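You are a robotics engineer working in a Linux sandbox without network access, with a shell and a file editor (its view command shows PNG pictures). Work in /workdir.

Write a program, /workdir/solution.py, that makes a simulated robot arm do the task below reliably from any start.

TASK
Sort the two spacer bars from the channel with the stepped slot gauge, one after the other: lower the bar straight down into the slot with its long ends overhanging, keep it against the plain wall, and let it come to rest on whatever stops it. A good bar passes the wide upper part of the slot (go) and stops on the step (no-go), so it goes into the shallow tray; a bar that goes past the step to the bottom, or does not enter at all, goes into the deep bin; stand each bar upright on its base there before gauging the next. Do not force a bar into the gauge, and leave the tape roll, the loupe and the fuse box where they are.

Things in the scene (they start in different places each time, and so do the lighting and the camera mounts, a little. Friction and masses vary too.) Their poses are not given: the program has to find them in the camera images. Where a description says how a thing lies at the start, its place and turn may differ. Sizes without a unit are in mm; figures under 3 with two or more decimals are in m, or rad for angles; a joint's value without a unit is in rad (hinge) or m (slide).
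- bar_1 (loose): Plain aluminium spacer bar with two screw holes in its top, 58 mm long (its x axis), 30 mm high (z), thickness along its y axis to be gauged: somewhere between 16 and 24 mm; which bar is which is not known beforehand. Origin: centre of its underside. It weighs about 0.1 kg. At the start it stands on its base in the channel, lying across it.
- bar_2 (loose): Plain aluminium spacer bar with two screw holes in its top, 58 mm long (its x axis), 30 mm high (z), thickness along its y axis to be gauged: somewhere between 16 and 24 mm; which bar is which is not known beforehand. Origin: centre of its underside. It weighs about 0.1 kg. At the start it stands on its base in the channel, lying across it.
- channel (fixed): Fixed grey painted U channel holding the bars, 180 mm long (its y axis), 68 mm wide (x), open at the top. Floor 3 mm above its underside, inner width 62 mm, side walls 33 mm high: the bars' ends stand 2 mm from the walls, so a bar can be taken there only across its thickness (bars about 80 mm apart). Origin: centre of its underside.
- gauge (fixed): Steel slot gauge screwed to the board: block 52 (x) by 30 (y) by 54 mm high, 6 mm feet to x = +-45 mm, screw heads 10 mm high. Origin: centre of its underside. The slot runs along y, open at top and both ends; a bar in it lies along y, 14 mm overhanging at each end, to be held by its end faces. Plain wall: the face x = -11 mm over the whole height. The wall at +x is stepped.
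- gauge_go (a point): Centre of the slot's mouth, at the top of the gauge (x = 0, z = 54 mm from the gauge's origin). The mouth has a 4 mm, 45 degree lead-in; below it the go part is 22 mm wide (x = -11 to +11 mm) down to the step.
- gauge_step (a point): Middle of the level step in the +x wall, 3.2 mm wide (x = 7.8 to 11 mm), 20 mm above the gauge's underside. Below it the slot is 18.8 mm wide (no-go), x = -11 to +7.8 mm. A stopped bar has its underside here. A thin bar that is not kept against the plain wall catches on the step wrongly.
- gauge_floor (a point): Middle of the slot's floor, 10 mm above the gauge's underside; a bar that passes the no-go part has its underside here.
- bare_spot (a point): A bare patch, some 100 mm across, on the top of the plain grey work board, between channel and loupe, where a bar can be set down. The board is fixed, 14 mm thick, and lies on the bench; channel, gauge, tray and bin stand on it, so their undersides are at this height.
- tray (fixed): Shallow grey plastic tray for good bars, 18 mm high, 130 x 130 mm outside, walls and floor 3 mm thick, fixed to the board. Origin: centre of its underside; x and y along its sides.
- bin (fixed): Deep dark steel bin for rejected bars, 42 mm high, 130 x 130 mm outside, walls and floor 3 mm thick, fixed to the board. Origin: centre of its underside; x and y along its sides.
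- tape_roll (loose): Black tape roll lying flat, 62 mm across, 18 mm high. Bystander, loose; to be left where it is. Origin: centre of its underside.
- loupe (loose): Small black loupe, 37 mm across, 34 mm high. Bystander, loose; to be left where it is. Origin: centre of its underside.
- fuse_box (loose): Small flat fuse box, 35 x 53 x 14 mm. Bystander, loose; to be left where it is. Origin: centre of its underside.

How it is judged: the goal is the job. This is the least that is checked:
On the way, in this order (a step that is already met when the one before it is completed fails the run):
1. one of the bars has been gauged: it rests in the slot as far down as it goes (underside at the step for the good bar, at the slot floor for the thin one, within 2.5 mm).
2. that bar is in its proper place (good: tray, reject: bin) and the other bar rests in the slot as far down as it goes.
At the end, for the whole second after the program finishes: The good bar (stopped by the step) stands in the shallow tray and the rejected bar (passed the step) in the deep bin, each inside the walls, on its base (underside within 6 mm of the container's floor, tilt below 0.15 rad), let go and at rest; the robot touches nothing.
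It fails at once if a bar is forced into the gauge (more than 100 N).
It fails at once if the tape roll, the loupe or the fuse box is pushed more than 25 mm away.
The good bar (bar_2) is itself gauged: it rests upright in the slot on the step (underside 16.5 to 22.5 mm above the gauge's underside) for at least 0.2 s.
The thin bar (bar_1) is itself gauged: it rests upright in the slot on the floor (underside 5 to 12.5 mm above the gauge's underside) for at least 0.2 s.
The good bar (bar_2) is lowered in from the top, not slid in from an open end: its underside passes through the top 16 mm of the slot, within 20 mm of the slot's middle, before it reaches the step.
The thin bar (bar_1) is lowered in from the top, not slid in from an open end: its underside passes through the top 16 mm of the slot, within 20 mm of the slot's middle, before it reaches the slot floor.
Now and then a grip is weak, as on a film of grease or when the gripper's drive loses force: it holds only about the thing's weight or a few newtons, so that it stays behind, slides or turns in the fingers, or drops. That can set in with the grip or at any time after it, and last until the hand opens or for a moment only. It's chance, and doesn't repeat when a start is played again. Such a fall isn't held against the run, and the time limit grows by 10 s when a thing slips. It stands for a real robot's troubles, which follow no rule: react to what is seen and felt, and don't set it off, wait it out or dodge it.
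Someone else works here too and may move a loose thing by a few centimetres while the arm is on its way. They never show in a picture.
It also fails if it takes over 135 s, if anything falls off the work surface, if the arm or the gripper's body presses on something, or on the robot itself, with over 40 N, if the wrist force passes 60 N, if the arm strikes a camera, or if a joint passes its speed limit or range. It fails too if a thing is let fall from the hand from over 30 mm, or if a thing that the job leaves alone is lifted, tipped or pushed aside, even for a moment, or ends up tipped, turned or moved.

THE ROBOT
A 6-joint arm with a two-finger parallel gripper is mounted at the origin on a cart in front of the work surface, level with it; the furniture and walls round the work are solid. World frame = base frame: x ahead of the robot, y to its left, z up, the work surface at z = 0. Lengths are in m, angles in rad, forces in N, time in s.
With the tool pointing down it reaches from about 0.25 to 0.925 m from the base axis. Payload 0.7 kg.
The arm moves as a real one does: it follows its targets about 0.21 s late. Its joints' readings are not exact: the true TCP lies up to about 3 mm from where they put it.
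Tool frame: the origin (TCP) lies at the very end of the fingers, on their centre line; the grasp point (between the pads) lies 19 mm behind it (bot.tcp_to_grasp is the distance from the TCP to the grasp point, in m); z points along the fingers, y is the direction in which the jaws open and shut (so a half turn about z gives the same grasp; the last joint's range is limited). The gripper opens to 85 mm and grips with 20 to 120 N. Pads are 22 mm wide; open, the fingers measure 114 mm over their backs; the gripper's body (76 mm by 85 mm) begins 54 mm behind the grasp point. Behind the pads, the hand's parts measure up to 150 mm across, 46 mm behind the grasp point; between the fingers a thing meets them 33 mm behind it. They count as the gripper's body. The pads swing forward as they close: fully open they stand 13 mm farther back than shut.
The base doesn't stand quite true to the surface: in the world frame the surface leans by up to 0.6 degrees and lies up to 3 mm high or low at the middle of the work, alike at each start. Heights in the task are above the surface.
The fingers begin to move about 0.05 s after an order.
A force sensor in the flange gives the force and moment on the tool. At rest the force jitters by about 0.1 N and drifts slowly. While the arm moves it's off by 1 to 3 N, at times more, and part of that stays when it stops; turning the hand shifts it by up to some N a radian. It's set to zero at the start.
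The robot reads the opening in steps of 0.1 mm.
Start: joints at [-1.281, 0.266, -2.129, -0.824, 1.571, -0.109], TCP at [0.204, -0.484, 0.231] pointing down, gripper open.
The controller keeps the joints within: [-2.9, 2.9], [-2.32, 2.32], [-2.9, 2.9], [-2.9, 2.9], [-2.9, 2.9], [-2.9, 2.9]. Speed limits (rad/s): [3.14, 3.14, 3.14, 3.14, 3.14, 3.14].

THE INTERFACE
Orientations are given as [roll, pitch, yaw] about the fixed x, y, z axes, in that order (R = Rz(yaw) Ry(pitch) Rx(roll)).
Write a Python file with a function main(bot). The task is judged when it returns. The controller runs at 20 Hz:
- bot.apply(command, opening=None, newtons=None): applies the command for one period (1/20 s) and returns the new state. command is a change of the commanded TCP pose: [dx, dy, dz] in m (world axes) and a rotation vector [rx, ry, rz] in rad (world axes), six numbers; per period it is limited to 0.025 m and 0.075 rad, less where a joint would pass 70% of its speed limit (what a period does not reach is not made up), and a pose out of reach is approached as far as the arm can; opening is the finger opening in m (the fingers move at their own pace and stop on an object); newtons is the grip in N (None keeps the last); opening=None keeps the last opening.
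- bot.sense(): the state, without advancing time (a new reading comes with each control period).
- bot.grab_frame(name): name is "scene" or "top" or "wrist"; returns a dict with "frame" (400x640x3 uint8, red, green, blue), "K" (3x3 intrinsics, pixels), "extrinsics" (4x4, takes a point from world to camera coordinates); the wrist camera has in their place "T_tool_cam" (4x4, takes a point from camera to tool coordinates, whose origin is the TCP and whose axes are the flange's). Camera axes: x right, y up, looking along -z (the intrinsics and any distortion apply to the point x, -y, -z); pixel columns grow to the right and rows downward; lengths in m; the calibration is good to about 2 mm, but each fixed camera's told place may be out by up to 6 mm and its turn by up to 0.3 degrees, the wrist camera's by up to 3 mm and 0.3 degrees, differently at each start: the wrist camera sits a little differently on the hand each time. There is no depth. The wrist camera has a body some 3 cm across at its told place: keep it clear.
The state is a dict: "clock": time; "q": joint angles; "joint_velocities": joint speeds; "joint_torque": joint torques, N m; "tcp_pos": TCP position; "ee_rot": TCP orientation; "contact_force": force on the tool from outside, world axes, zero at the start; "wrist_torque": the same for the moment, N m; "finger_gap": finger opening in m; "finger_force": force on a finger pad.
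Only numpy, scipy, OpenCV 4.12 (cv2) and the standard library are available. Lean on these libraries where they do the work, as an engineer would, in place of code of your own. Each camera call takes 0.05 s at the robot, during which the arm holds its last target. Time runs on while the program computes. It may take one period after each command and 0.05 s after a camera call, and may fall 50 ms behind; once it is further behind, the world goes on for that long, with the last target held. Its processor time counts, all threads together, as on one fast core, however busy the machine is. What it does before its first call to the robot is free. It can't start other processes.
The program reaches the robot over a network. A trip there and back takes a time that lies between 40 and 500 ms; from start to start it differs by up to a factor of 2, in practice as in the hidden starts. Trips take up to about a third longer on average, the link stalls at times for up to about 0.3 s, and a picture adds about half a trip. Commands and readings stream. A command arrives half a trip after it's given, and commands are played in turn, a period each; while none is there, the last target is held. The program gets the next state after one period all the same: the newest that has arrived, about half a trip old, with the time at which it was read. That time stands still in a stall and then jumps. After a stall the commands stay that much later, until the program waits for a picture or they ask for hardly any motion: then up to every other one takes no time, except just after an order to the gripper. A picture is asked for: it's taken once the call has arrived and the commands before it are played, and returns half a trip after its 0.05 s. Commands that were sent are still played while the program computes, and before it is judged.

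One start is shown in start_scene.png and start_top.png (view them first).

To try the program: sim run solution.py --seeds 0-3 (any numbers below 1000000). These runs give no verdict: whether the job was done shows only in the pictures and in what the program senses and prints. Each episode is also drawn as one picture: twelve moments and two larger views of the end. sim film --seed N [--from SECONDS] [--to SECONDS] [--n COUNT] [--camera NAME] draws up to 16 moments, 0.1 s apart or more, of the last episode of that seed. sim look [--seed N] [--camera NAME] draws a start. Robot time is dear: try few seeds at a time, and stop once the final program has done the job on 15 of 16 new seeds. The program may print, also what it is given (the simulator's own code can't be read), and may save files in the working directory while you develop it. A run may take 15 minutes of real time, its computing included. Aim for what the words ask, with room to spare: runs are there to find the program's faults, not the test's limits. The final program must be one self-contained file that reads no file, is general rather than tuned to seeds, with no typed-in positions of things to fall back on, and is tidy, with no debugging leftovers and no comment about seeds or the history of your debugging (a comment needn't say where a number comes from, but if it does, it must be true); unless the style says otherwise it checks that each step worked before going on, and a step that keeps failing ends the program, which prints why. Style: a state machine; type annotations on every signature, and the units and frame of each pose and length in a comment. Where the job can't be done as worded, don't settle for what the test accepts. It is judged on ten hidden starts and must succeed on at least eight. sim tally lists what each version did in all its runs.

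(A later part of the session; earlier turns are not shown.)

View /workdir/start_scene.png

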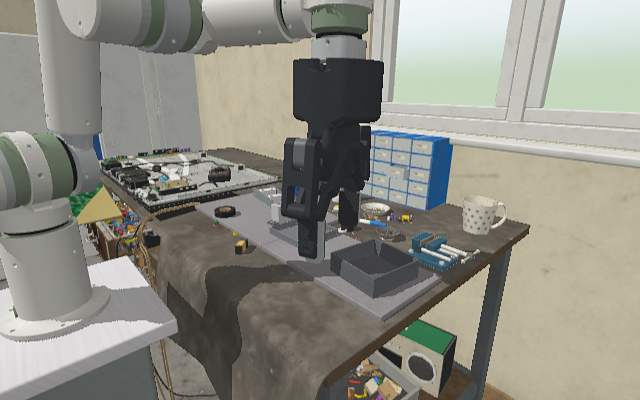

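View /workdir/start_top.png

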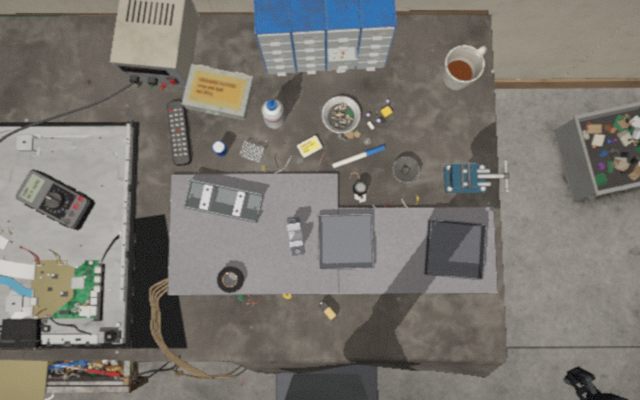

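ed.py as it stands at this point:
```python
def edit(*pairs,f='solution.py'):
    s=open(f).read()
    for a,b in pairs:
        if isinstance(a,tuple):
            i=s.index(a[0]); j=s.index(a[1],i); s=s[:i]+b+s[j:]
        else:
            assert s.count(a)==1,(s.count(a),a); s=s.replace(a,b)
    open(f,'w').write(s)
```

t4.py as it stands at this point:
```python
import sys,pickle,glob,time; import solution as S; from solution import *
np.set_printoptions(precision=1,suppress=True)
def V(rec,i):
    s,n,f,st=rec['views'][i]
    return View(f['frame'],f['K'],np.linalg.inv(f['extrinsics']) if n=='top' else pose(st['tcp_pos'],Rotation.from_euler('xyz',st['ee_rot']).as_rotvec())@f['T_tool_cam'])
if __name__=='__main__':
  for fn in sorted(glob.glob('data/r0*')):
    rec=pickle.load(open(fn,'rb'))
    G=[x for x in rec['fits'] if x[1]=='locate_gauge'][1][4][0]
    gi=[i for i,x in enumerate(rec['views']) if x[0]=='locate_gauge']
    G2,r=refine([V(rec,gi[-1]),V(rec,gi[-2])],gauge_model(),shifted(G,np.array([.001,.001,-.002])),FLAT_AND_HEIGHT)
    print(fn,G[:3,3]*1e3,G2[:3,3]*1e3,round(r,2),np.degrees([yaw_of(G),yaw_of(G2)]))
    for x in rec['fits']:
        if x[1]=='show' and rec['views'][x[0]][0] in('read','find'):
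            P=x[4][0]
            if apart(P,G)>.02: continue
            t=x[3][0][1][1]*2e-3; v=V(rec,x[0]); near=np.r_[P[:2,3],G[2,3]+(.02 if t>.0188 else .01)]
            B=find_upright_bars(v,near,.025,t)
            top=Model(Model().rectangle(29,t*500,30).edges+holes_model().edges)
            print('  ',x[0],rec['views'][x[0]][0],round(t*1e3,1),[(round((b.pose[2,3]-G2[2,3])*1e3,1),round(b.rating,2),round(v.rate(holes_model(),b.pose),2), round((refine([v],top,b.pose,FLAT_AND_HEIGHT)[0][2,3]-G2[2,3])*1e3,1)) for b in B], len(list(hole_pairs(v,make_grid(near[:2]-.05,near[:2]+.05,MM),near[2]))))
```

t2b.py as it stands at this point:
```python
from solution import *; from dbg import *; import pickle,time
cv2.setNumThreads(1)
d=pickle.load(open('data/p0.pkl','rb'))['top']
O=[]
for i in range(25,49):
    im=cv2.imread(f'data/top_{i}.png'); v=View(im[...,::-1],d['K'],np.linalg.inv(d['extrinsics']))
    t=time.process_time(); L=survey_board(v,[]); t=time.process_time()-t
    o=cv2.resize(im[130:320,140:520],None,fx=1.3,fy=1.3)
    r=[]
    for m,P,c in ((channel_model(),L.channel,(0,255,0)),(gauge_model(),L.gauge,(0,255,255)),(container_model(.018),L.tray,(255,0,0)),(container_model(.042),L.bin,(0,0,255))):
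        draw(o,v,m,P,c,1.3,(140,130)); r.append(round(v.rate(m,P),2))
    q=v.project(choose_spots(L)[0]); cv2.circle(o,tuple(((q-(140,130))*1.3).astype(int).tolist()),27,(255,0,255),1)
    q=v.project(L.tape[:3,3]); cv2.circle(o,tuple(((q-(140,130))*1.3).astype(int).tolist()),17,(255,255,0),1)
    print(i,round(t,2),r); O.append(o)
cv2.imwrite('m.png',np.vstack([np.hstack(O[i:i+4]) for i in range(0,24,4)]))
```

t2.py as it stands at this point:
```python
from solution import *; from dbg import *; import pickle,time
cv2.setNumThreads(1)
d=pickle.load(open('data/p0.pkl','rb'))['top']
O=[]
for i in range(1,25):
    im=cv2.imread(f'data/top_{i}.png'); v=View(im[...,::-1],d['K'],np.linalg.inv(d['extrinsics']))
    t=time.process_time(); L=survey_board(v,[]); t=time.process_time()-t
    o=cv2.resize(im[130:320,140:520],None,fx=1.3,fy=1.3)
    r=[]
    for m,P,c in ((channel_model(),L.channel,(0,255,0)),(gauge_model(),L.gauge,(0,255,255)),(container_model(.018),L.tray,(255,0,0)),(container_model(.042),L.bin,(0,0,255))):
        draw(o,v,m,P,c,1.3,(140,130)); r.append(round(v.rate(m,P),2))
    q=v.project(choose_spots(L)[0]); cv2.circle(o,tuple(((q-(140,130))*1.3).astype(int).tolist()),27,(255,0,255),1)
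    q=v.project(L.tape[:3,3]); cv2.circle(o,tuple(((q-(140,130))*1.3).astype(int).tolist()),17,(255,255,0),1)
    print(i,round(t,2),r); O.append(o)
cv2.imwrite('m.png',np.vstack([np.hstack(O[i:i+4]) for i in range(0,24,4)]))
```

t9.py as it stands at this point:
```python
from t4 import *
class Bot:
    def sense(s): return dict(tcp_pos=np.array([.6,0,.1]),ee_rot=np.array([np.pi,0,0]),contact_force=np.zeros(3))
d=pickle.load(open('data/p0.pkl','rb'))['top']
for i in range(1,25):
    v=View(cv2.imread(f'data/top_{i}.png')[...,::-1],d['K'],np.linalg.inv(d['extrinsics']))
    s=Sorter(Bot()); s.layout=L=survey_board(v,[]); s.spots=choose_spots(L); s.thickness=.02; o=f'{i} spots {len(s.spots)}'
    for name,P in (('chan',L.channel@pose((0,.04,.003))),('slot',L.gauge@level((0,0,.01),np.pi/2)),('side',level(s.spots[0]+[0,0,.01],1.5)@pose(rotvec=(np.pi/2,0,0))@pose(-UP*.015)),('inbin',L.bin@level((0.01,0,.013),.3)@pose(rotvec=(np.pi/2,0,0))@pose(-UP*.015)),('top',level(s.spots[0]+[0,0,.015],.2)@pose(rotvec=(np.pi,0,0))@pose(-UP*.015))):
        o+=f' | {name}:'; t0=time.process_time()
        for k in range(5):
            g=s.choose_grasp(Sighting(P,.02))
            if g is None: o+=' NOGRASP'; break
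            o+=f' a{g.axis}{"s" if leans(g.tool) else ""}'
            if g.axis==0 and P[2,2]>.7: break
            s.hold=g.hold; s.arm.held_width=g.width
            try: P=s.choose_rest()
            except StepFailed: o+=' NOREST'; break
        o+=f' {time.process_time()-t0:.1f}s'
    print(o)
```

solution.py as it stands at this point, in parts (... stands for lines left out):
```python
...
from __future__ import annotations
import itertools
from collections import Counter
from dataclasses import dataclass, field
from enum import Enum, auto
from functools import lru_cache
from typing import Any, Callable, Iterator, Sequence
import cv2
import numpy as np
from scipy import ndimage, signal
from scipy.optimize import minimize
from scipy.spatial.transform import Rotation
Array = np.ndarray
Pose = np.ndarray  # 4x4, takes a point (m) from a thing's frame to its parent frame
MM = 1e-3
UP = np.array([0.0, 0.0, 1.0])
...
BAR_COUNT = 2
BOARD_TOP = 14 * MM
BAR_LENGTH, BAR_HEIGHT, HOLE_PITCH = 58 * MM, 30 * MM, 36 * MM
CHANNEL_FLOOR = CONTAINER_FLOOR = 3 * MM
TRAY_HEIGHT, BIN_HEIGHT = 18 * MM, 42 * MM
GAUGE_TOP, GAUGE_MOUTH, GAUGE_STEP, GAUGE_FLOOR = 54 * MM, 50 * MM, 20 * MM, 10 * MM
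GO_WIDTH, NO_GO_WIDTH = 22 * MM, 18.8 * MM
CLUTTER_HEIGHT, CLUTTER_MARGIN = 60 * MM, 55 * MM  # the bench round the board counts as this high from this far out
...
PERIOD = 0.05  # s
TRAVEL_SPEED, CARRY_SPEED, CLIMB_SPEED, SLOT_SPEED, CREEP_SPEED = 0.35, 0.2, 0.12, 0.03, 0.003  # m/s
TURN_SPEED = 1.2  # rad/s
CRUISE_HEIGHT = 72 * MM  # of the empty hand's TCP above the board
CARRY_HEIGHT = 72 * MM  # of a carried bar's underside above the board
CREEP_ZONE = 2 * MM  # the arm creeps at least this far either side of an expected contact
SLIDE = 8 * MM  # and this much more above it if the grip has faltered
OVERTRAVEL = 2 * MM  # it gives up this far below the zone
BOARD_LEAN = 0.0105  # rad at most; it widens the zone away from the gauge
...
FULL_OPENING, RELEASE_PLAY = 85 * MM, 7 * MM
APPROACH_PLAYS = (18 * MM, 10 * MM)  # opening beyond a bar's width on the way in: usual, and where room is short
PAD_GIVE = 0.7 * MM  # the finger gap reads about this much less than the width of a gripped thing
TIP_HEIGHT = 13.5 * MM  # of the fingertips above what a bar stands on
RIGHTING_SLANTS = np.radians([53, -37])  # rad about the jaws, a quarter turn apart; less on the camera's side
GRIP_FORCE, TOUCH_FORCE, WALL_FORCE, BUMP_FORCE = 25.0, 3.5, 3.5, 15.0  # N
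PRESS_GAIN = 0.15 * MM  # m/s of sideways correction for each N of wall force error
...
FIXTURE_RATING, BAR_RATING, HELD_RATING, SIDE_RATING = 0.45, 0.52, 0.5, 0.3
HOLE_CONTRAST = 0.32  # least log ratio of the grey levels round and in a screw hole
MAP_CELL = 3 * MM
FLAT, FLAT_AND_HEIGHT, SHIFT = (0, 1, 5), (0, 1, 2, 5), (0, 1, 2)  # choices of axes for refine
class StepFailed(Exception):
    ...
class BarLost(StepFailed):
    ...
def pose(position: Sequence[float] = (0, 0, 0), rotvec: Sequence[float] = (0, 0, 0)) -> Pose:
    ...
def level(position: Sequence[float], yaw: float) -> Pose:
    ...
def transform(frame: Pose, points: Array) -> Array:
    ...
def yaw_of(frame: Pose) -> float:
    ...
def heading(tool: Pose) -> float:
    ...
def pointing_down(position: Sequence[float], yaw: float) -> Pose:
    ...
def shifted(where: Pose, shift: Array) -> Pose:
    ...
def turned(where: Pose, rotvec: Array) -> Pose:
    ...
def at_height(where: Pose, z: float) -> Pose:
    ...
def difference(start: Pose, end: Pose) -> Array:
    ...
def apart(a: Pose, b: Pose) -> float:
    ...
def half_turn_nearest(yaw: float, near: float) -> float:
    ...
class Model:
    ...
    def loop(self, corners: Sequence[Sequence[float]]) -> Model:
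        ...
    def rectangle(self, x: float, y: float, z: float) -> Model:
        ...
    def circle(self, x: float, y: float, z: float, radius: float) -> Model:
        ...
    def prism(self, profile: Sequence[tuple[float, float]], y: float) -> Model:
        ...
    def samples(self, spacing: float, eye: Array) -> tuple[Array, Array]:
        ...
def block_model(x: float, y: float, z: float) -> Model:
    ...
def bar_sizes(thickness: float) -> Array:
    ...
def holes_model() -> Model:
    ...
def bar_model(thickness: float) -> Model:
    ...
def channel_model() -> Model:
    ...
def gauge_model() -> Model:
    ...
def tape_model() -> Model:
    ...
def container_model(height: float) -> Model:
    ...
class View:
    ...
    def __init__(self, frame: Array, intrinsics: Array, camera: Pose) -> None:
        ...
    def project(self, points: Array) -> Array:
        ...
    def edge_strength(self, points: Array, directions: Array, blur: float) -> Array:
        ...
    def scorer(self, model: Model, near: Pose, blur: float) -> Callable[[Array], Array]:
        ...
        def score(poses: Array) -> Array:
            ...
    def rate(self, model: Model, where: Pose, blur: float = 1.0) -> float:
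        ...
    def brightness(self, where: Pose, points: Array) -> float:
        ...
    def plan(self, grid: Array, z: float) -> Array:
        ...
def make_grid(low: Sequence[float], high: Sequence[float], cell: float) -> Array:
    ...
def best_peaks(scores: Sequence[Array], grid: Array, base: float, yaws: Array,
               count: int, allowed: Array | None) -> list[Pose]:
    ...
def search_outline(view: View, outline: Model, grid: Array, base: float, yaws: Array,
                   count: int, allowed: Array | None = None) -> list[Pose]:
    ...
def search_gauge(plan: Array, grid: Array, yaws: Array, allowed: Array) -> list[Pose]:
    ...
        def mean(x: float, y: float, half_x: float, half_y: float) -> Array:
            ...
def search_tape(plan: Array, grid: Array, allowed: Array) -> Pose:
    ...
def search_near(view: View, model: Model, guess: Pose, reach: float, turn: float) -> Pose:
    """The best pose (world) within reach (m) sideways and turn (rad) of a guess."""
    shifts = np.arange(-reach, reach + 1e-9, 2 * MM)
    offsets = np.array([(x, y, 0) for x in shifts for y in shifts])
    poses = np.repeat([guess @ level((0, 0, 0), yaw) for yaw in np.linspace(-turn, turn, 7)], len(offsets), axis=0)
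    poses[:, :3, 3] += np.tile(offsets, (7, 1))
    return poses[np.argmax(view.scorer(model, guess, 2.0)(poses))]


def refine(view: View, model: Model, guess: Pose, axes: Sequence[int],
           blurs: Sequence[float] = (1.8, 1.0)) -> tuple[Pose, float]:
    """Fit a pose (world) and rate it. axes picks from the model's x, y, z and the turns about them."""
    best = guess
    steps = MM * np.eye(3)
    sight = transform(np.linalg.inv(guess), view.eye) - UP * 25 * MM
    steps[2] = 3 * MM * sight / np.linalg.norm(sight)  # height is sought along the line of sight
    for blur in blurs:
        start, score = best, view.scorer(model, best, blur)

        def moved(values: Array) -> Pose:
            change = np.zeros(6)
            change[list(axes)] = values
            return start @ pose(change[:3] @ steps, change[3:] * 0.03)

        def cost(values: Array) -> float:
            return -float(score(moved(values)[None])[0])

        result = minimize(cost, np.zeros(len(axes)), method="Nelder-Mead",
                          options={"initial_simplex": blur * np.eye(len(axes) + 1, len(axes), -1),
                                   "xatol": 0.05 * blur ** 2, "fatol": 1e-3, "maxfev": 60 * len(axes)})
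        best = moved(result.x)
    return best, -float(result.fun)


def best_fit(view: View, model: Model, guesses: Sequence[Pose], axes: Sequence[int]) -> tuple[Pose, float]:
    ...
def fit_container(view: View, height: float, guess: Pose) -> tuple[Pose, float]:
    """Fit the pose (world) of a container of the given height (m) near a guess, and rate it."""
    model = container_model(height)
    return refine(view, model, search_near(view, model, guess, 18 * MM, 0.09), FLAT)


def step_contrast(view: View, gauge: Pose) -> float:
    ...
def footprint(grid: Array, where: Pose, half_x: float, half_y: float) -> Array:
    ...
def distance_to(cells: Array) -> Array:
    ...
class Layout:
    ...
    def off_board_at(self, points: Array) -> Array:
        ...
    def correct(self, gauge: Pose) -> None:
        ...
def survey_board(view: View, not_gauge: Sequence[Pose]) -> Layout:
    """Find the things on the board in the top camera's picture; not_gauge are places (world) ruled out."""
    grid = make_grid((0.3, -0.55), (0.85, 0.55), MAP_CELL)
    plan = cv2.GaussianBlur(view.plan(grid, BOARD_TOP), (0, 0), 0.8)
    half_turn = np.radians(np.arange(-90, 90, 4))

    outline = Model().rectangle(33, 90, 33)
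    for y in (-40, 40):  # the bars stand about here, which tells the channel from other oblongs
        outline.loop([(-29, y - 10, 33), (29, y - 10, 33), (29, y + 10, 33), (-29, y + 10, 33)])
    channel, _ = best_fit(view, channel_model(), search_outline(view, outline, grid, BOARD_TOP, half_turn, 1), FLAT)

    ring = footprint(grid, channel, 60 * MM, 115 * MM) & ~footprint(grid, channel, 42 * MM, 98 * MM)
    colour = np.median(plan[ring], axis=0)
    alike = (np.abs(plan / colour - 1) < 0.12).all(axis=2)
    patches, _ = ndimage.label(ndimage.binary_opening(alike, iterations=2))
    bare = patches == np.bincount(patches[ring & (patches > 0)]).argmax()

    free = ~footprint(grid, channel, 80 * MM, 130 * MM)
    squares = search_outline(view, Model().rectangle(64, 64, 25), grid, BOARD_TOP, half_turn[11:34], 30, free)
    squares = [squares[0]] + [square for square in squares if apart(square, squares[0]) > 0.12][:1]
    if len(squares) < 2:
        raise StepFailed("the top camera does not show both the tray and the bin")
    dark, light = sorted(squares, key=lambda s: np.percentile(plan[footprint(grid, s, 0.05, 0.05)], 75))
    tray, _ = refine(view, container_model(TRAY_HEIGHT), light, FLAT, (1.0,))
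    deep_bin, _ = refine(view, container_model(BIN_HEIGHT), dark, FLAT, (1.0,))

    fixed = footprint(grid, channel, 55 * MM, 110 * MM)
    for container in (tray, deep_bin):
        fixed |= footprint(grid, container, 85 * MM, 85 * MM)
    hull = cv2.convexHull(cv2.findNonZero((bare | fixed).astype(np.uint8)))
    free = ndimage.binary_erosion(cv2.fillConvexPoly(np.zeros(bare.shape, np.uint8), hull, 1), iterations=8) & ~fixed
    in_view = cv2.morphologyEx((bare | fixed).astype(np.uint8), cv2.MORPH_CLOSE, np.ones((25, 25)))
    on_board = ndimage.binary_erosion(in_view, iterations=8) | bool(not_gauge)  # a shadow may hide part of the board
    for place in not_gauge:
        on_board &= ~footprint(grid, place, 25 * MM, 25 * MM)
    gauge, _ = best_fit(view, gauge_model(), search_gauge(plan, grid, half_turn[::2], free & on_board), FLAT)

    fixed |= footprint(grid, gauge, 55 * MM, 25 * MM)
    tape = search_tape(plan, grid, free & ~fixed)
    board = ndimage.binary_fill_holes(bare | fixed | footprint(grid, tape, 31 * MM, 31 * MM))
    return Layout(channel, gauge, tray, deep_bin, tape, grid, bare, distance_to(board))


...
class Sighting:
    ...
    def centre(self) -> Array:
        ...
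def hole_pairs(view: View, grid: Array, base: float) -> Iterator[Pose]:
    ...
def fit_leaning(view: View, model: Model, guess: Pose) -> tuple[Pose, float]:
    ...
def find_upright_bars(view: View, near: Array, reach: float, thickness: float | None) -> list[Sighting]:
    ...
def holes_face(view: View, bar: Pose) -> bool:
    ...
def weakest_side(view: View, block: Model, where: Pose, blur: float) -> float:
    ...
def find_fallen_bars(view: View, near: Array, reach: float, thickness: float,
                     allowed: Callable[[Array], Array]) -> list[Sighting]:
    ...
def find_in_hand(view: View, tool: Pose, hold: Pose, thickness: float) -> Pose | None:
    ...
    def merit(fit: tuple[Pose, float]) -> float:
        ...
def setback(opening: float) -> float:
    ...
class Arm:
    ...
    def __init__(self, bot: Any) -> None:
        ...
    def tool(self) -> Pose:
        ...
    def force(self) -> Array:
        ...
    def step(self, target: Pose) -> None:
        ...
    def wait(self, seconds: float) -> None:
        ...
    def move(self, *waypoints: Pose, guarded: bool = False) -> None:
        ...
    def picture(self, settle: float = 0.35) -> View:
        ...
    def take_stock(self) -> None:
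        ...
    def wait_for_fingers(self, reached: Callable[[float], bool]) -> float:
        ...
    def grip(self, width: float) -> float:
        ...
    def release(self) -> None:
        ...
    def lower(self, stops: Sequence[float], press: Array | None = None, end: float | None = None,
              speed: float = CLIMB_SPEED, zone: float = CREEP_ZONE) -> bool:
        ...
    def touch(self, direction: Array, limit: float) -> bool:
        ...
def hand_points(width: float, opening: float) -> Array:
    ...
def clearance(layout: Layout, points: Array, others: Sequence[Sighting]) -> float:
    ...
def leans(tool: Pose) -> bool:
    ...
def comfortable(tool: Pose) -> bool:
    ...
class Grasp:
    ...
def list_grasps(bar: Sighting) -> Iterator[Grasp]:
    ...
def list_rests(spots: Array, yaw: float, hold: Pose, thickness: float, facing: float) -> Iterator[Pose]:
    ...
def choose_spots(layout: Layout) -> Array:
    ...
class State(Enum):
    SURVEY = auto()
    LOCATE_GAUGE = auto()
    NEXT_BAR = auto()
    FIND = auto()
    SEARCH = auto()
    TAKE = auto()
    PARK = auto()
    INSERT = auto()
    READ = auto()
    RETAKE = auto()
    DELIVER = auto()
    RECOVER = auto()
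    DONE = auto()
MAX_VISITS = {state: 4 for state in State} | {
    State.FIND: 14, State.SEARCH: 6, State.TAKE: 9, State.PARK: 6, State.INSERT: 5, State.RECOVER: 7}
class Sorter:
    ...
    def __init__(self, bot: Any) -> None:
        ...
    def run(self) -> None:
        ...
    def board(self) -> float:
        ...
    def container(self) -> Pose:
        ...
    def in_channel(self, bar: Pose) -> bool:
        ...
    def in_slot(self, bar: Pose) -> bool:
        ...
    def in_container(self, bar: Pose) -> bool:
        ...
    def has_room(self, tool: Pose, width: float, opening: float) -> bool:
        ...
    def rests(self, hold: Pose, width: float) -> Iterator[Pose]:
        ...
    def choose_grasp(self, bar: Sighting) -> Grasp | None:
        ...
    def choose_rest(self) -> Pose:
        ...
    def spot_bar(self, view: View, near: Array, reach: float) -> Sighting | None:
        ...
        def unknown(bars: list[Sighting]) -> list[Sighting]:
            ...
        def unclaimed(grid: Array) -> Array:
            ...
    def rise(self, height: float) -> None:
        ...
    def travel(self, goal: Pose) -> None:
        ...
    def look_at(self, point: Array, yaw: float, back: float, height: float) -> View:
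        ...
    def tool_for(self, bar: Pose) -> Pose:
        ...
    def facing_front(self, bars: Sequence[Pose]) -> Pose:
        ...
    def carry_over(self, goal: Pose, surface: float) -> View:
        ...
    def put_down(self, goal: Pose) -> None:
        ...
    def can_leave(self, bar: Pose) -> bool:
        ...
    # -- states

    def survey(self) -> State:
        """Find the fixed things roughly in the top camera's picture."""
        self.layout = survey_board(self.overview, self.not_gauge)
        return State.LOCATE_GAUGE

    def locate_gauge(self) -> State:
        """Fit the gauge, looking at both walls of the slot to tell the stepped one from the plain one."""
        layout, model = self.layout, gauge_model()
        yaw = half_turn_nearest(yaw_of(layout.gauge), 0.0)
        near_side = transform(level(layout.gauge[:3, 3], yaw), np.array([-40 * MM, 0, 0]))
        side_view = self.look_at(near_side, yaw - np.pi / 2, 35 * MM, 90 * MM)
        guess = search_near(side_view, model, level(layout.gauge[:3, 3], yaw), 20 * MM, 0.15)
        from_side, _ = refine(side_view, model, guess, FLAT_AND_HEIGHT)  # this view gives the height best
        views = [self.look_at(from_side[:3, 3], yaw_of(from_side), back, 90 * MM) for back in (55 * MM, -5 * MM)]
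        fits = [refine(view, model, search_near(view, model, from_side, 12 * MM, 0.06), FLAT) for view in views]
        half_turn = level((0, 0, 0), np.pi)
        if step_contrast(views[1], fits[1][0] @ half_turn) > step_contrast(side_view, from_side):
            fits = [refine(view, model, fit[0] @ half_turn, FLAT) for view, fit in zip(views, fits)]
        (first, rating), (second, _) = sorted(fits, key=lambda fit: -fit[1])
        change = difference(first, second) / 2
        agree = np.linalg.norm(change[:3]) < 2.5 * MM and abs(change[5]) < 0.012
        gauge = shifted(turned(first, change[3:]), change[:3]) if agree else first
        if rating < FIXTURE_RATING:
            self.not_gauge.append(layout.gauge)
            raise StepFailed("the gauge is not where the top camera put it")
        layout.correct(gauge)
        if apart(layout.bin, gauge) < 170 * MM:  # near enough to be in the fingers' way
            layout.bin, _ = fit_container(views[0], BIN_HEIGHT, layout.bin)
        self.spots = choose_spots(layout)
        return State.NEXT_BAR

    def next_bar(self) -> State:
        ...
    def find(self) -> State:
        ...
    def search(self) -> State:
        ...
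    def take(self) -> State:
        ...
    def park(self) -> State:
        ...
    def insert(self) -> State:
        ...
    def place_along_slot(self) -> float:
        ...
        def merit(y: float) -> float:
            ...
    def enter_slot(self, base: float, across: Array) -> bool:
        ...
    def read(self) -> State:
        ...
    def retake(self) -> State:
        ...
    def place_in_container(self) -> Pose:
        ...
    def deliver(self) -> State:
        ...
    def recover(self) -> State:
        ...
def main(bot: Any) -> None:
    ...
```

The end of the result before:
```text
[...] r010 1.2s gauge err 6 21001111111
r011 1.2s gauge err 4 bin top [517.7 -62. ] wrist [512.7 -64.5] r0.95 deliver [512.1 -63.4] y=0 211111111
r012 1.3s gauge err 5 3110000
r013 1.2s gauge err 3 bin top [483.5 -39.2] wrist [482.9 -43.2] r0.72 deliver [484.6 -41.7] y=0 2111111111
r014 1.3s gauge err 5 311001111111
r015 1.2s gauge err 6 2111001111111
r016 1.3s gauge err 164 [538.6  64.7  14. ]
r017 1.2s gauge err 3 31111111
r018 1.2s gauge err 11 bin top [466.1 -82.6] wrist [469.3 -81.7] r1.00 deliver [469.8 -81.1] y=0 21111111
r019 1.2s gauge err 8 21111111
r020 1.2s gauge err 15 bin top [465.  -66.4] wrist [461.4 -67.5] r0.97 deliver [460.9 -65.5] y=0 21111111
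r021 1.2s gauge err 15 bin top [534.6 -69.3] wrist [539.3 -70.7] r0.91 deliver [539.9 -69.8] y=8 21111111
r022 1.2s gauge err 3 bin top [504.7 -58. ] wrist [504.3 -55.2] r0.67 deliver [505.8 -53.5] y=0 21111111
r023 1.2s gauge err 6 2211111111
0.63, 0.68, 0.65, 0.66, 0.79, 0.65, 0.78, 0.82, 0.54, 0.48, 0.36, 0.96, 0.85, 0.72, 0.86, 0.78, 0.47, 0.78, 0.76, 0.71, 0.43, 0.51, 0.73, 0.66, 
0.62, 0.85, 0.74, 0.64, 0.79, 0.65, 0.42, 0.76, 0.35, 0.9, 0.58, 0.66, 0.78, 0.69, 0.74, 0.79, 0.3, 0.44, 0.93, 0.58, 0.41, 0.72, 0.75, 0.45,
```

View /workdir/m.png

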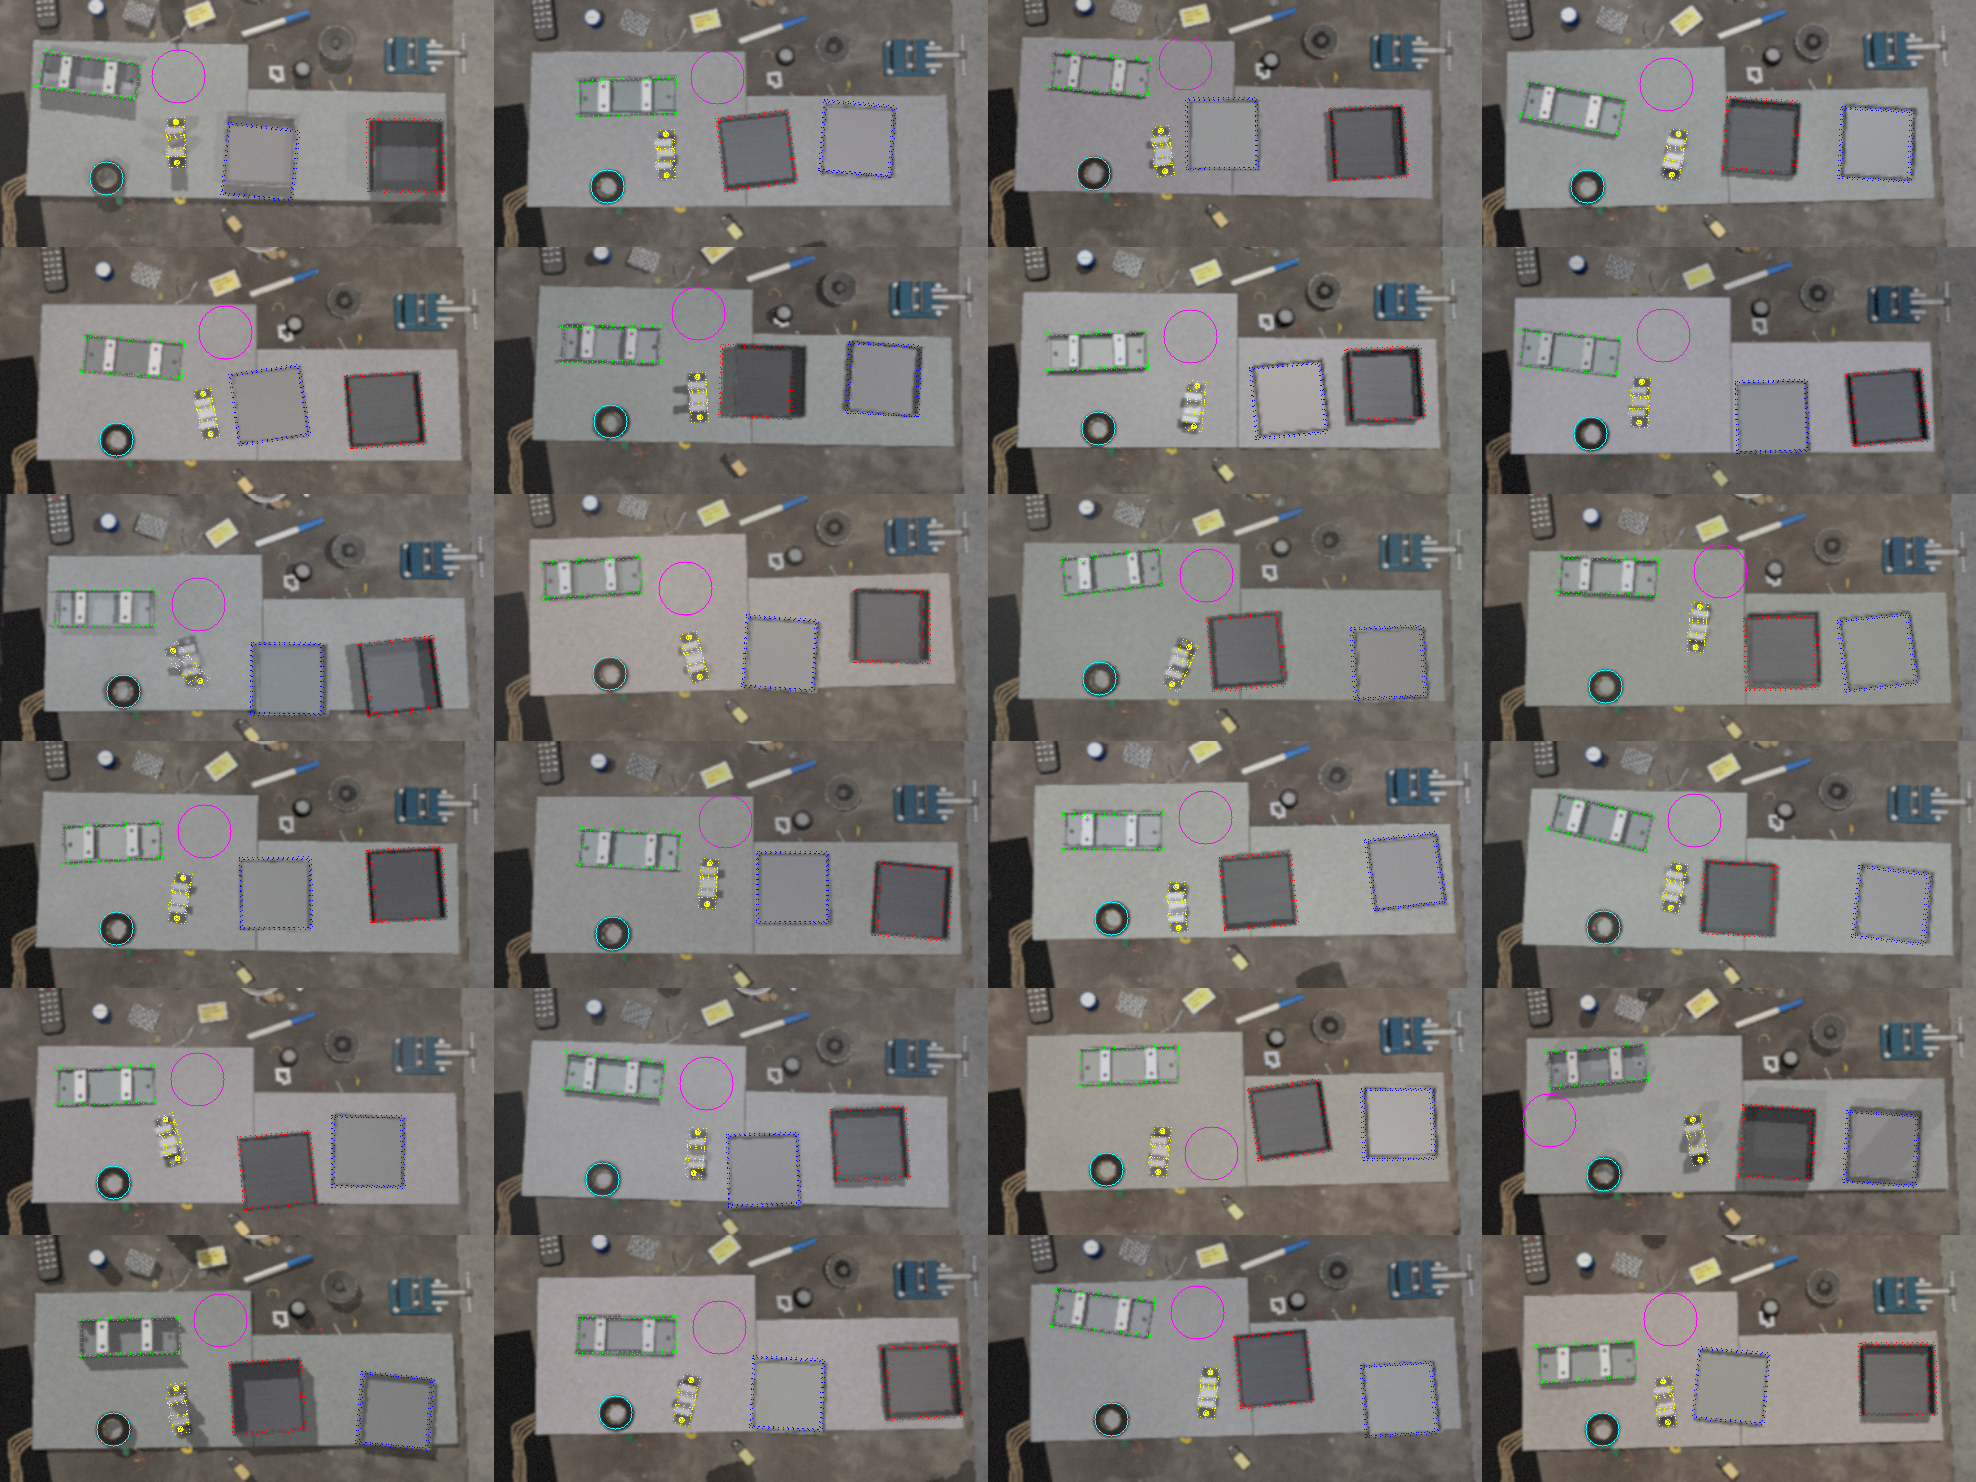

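```bash
cd /workdir; python3 - <<'E'
from ed import edit
edit(
(("    shifts = np.arange(-reach, reach + 1e-9","\n\ndef refine"),'''    shifts = np.linspace(-reach, reach, 2 * round(reach / (2.5 * MM)) + 1)
    yaws = np.linspace(-turn, turn, 2 * int(np.ceil(turn / 0.06)) + 1)
    offsets = np.array([(x, y, 0) for x in shifts for y in shifts])
    poses = np.repeat([guess @ level((0, 0, 0), yaw) for yaw in yaws], len(offsets), axis=0)
    poses[:, :3, 3] += np.tile(offsets, (len(yaws), 1))
    scores = np.concatenate([view.scorer(model, guess, 2.5)(chunk) for chunk in np.split(poses, len(yaws))])
    return poses[np.argmax(scores)]
'''),
("guess, 18 * MM, 0.09), FLAT)","guess, 25 * MM, 0.12), FLAT)"),
("yaw), 20 * MM, 0.15)","yaw), 30 * MM, 0.7)"),
('''  # this view gives the height best
''','''  # this view gives the height best
        if abs(yaw_of(from_side) - yaw) > 0.25 and self.visits[State.LOCATE_GAUGE] == 1:
            layout.gauge = level(layout.gauge[:3, 3], yaw_of(from_side))  # the view was askew: look again
            return State.LOCATE_GAUGE
'''),
("    alike = (np.abs(plan / colour - 1) < 0.12).all(axis=2)\n","    smooth = cv2.morphologyEx(plan.mean(axis=2), cv2.MORPH_GRADIENT, np.ones((3, 3))) < 0.08 * colour.mean()\n    alike = (np.abs(plan / colour - 1) < 0.2).all(axis=2) & smooth\n"),
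("[patches > 0]" if False else "    free = ~footprint(grid, channel, 80 * MM, 130 * MM)\n","    free = ~footprint(grid, channel, 80 * MM, 130 * MM)\n"),
)
E
cat > t12.py <<'E'
from t4 import *
rng=np.random.default_rng(0)
for fn in sorted(glob.glob('data/r0*')):
    if 'r016' in fn: continue
    rec=pickle.load(open(fn,'rb')); F=[x[4][0] for x in rec['fits'] if x[1]=='locate_gauge']; G=F[0]
    gi=[i for i,x in enumerate(rec['views']) if x[0]=='locate_gauge']; v=V(rec,gi[0]); m=gauge_model(); o=fn[5:9]
    for k in range(3):
        g=level(np.r_[G[:2,3]+rng.uniform(-.02,.02,2),.014],yaw_of(G)+rng.uniform(-.5,.5)); t0=time.process_time()
        P,r=refine(v,m,search_near(v,m,g,.03,.7),FLAT_AND_HEIGHT); o+=f' [{apart(P,G)*1e3:.1f} {np.degrees(yaw_of(P)-yaw_of(G)):.1f} r{r:.2f}]'
    o+=f' {time.process_time()-t0:.1f}s'
    for x in rec['fits']:
        if x[1]=='deliver' and len(x[3])>1:
            h=x[3][0][1][2]*1e-3; C=x[4][0]
            if x[4][1]<max(y[4][1] for y in rec['fits'] if y[0]==x[0] and len(y[3])>1): continue
            P,r=fit_container(V(rec,x[0]),h,shifted(C,np.r_[rng.uniform(-.015,.015,2),0])@level((0,0,0),rng.uniform(-.05,.05))); o+=f' c{h*1e3:.0f}:{apart(P,C)*1e3:.0f}'
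    i=gi[-1]+1; v=V(rec,i); B=find_upright_bars(v,np.r_[rec['views'][i][3]['tcp_pos'][:2],G[2,3]],.12,None)
    if len(B)!=2: o+=str([(b.pose[:3,3]*1e3,round(v.rate(bar_model(b.thickness),b.pose),2)) for b in B])
    print(o)
E
OMP_NUM_THREADS=1 python3 t12.py;  OMP_NUM_THREADS=1 python3 t2b.py >/dev/null; cp m.png m2.png; OMP_NUM_THREADS=1 python3 t2.py >/dev/null; python3 -c "
import cv2,numpy as np
cv2.imwrite('m.png',cv2.resize(np.vstack([cv2.imread('m.png'),cv2.imread('m2.png')]),None,fx=.68,fy=.68,interpolation=cv2.INTER_AREA))"
```

View /workdir/m.png

```text
r000 [0.3 0.0 r1.19] [0.6 -0.0 r1.19] [0.5 -0.0 r1.19] 0.7s c18:0 c42:0
r001 [0.2 0.0 r1.37] [0.2 -0.0 r1.37] [0.2 0.0 r1.37] 0.7s
r002 [1.2 0.4 r1.21] [1.1 0.4 r1.21] [1.2 0.4 r1.21] 0.7s c42:0 c18:3
r003 [0.1 -0.0 r1.17] [0.1 0.0 r1.17] [0.1 0.0 r1.17] 0.6s c42:3 c18:0
r004 [0.8 -0.1 r1.31] [0.7 -0.1 r1.31] [0.8 -0.2 r1.31] 0.8s c42:0 c18:0
r005 [0.2 0.1 r1.32] [0.2 0.1 r1.32] [0.3 0.1 r1.32] 0.7s c18:0 c42:3
r006 [0.3 0.1 r1.43] [0.3 0.2 r1.43] [0.3 0.1 r1.44] 0.8s c42:0 c18:1
r007 [0.3 0.1 r1.38] [0.3 0.1 r1.38] [0.3 0.1 r1.38] 0.5s c42:0 c18:0
r008 [0.6 0.0 r1.19] [0.6 0.0 r1.19] [0.6 0.1 r1.19] 0.6s c42:0 c18:0
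r009 [0.1 0.0 r1.02] [0.0 -0.0 r1.02] [0.0 -0.0 r1.02] 0.6s
r010 [0.1 -0.1 r1.33] [0.0 -0.1 r1.33] [0.1 -0.1 r1.33] 0.7s c42:0 c18:0
r011 [0.0 -0.1 r1.01] [0.0 0.1 r1.01] [0.1 -0.1 r1.01] 0.6s c18:0 c42:0
r012 [0.0 0.0 r1.62] [0.1 -0.1 r1.62] [0.1 -0.0 r1.62] 0.7s[(array([611.1, 296.3,  20.1]), 1.78), (array([593.8, 211. ,  20.3]), 1.46), (array([601.1, 193.2,  10.1]), 0.6)]
r013 [0.1 0.1 r1.66] [0.0 0.0 r1.66] [0.1 0.0 r1.66] 0.8s c42:0 c18:0
r014 [0.0 -0.0 r1.64] [0.0 -0.1 r1.64] [0.1 0.0 r1.63] 0.7s c18:1 c42:0[(array([593.7, 211.6,  20.2]), 1.5), (array([611. , 297.1,  19.7]), 1.77), (array([601. , 193.8,   9.9]), 0.62)]
r015 [0.0 0.0 r1.35] [0.0 -0.1 r1.36] [0.0 0.0 r1.35] 0.7s c18:0 c42:0
r017 [0.0 -0.0 r1.45] [0.1 0.0 r1.45] [0.0 -0.0 r1.45] 0.6s c18:0 c42:0[(array([620.4, 285.2,  19.5]), 1.52), (array([621.7, 209.4,  18.3]), 1.44), (array([639.6, 190.3,  36.4]), 0.52)]
r018 [0.0 0.0 r0.98] [0.1 -0.1 r0.98] [0.0 -0.0 r0.98] 0.7s c18:0 c42:0
r019 [0.0 0.0 r0.94] [0.0 0.0 r0.94] [0.0 0.0 r0.94] 0.7s c18:0 c18:0
r020 [0.0 -0.0 r1.22] [0.0 0.0 r1.22] [0.0 -0.0 r1.22] 0.5s c42:0 c18:0
r021 [0.0 0.0 r1.27] [0.0 0.0 r1.27] [0.1 0.0 r1.28] 0.7s c18:0 c42:5
r022 [0.1 0.1 r1.06] [0.0 -0.1 r1.06] [0.0 -0.1 r1.06] 0.7s c42:0 c18:0
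r023 [0.1 0.1 r1.18] [0.0 -0.1 r1.18] [0.1 -0.1 r1.18] 0.7s c18:23 c42:0
```

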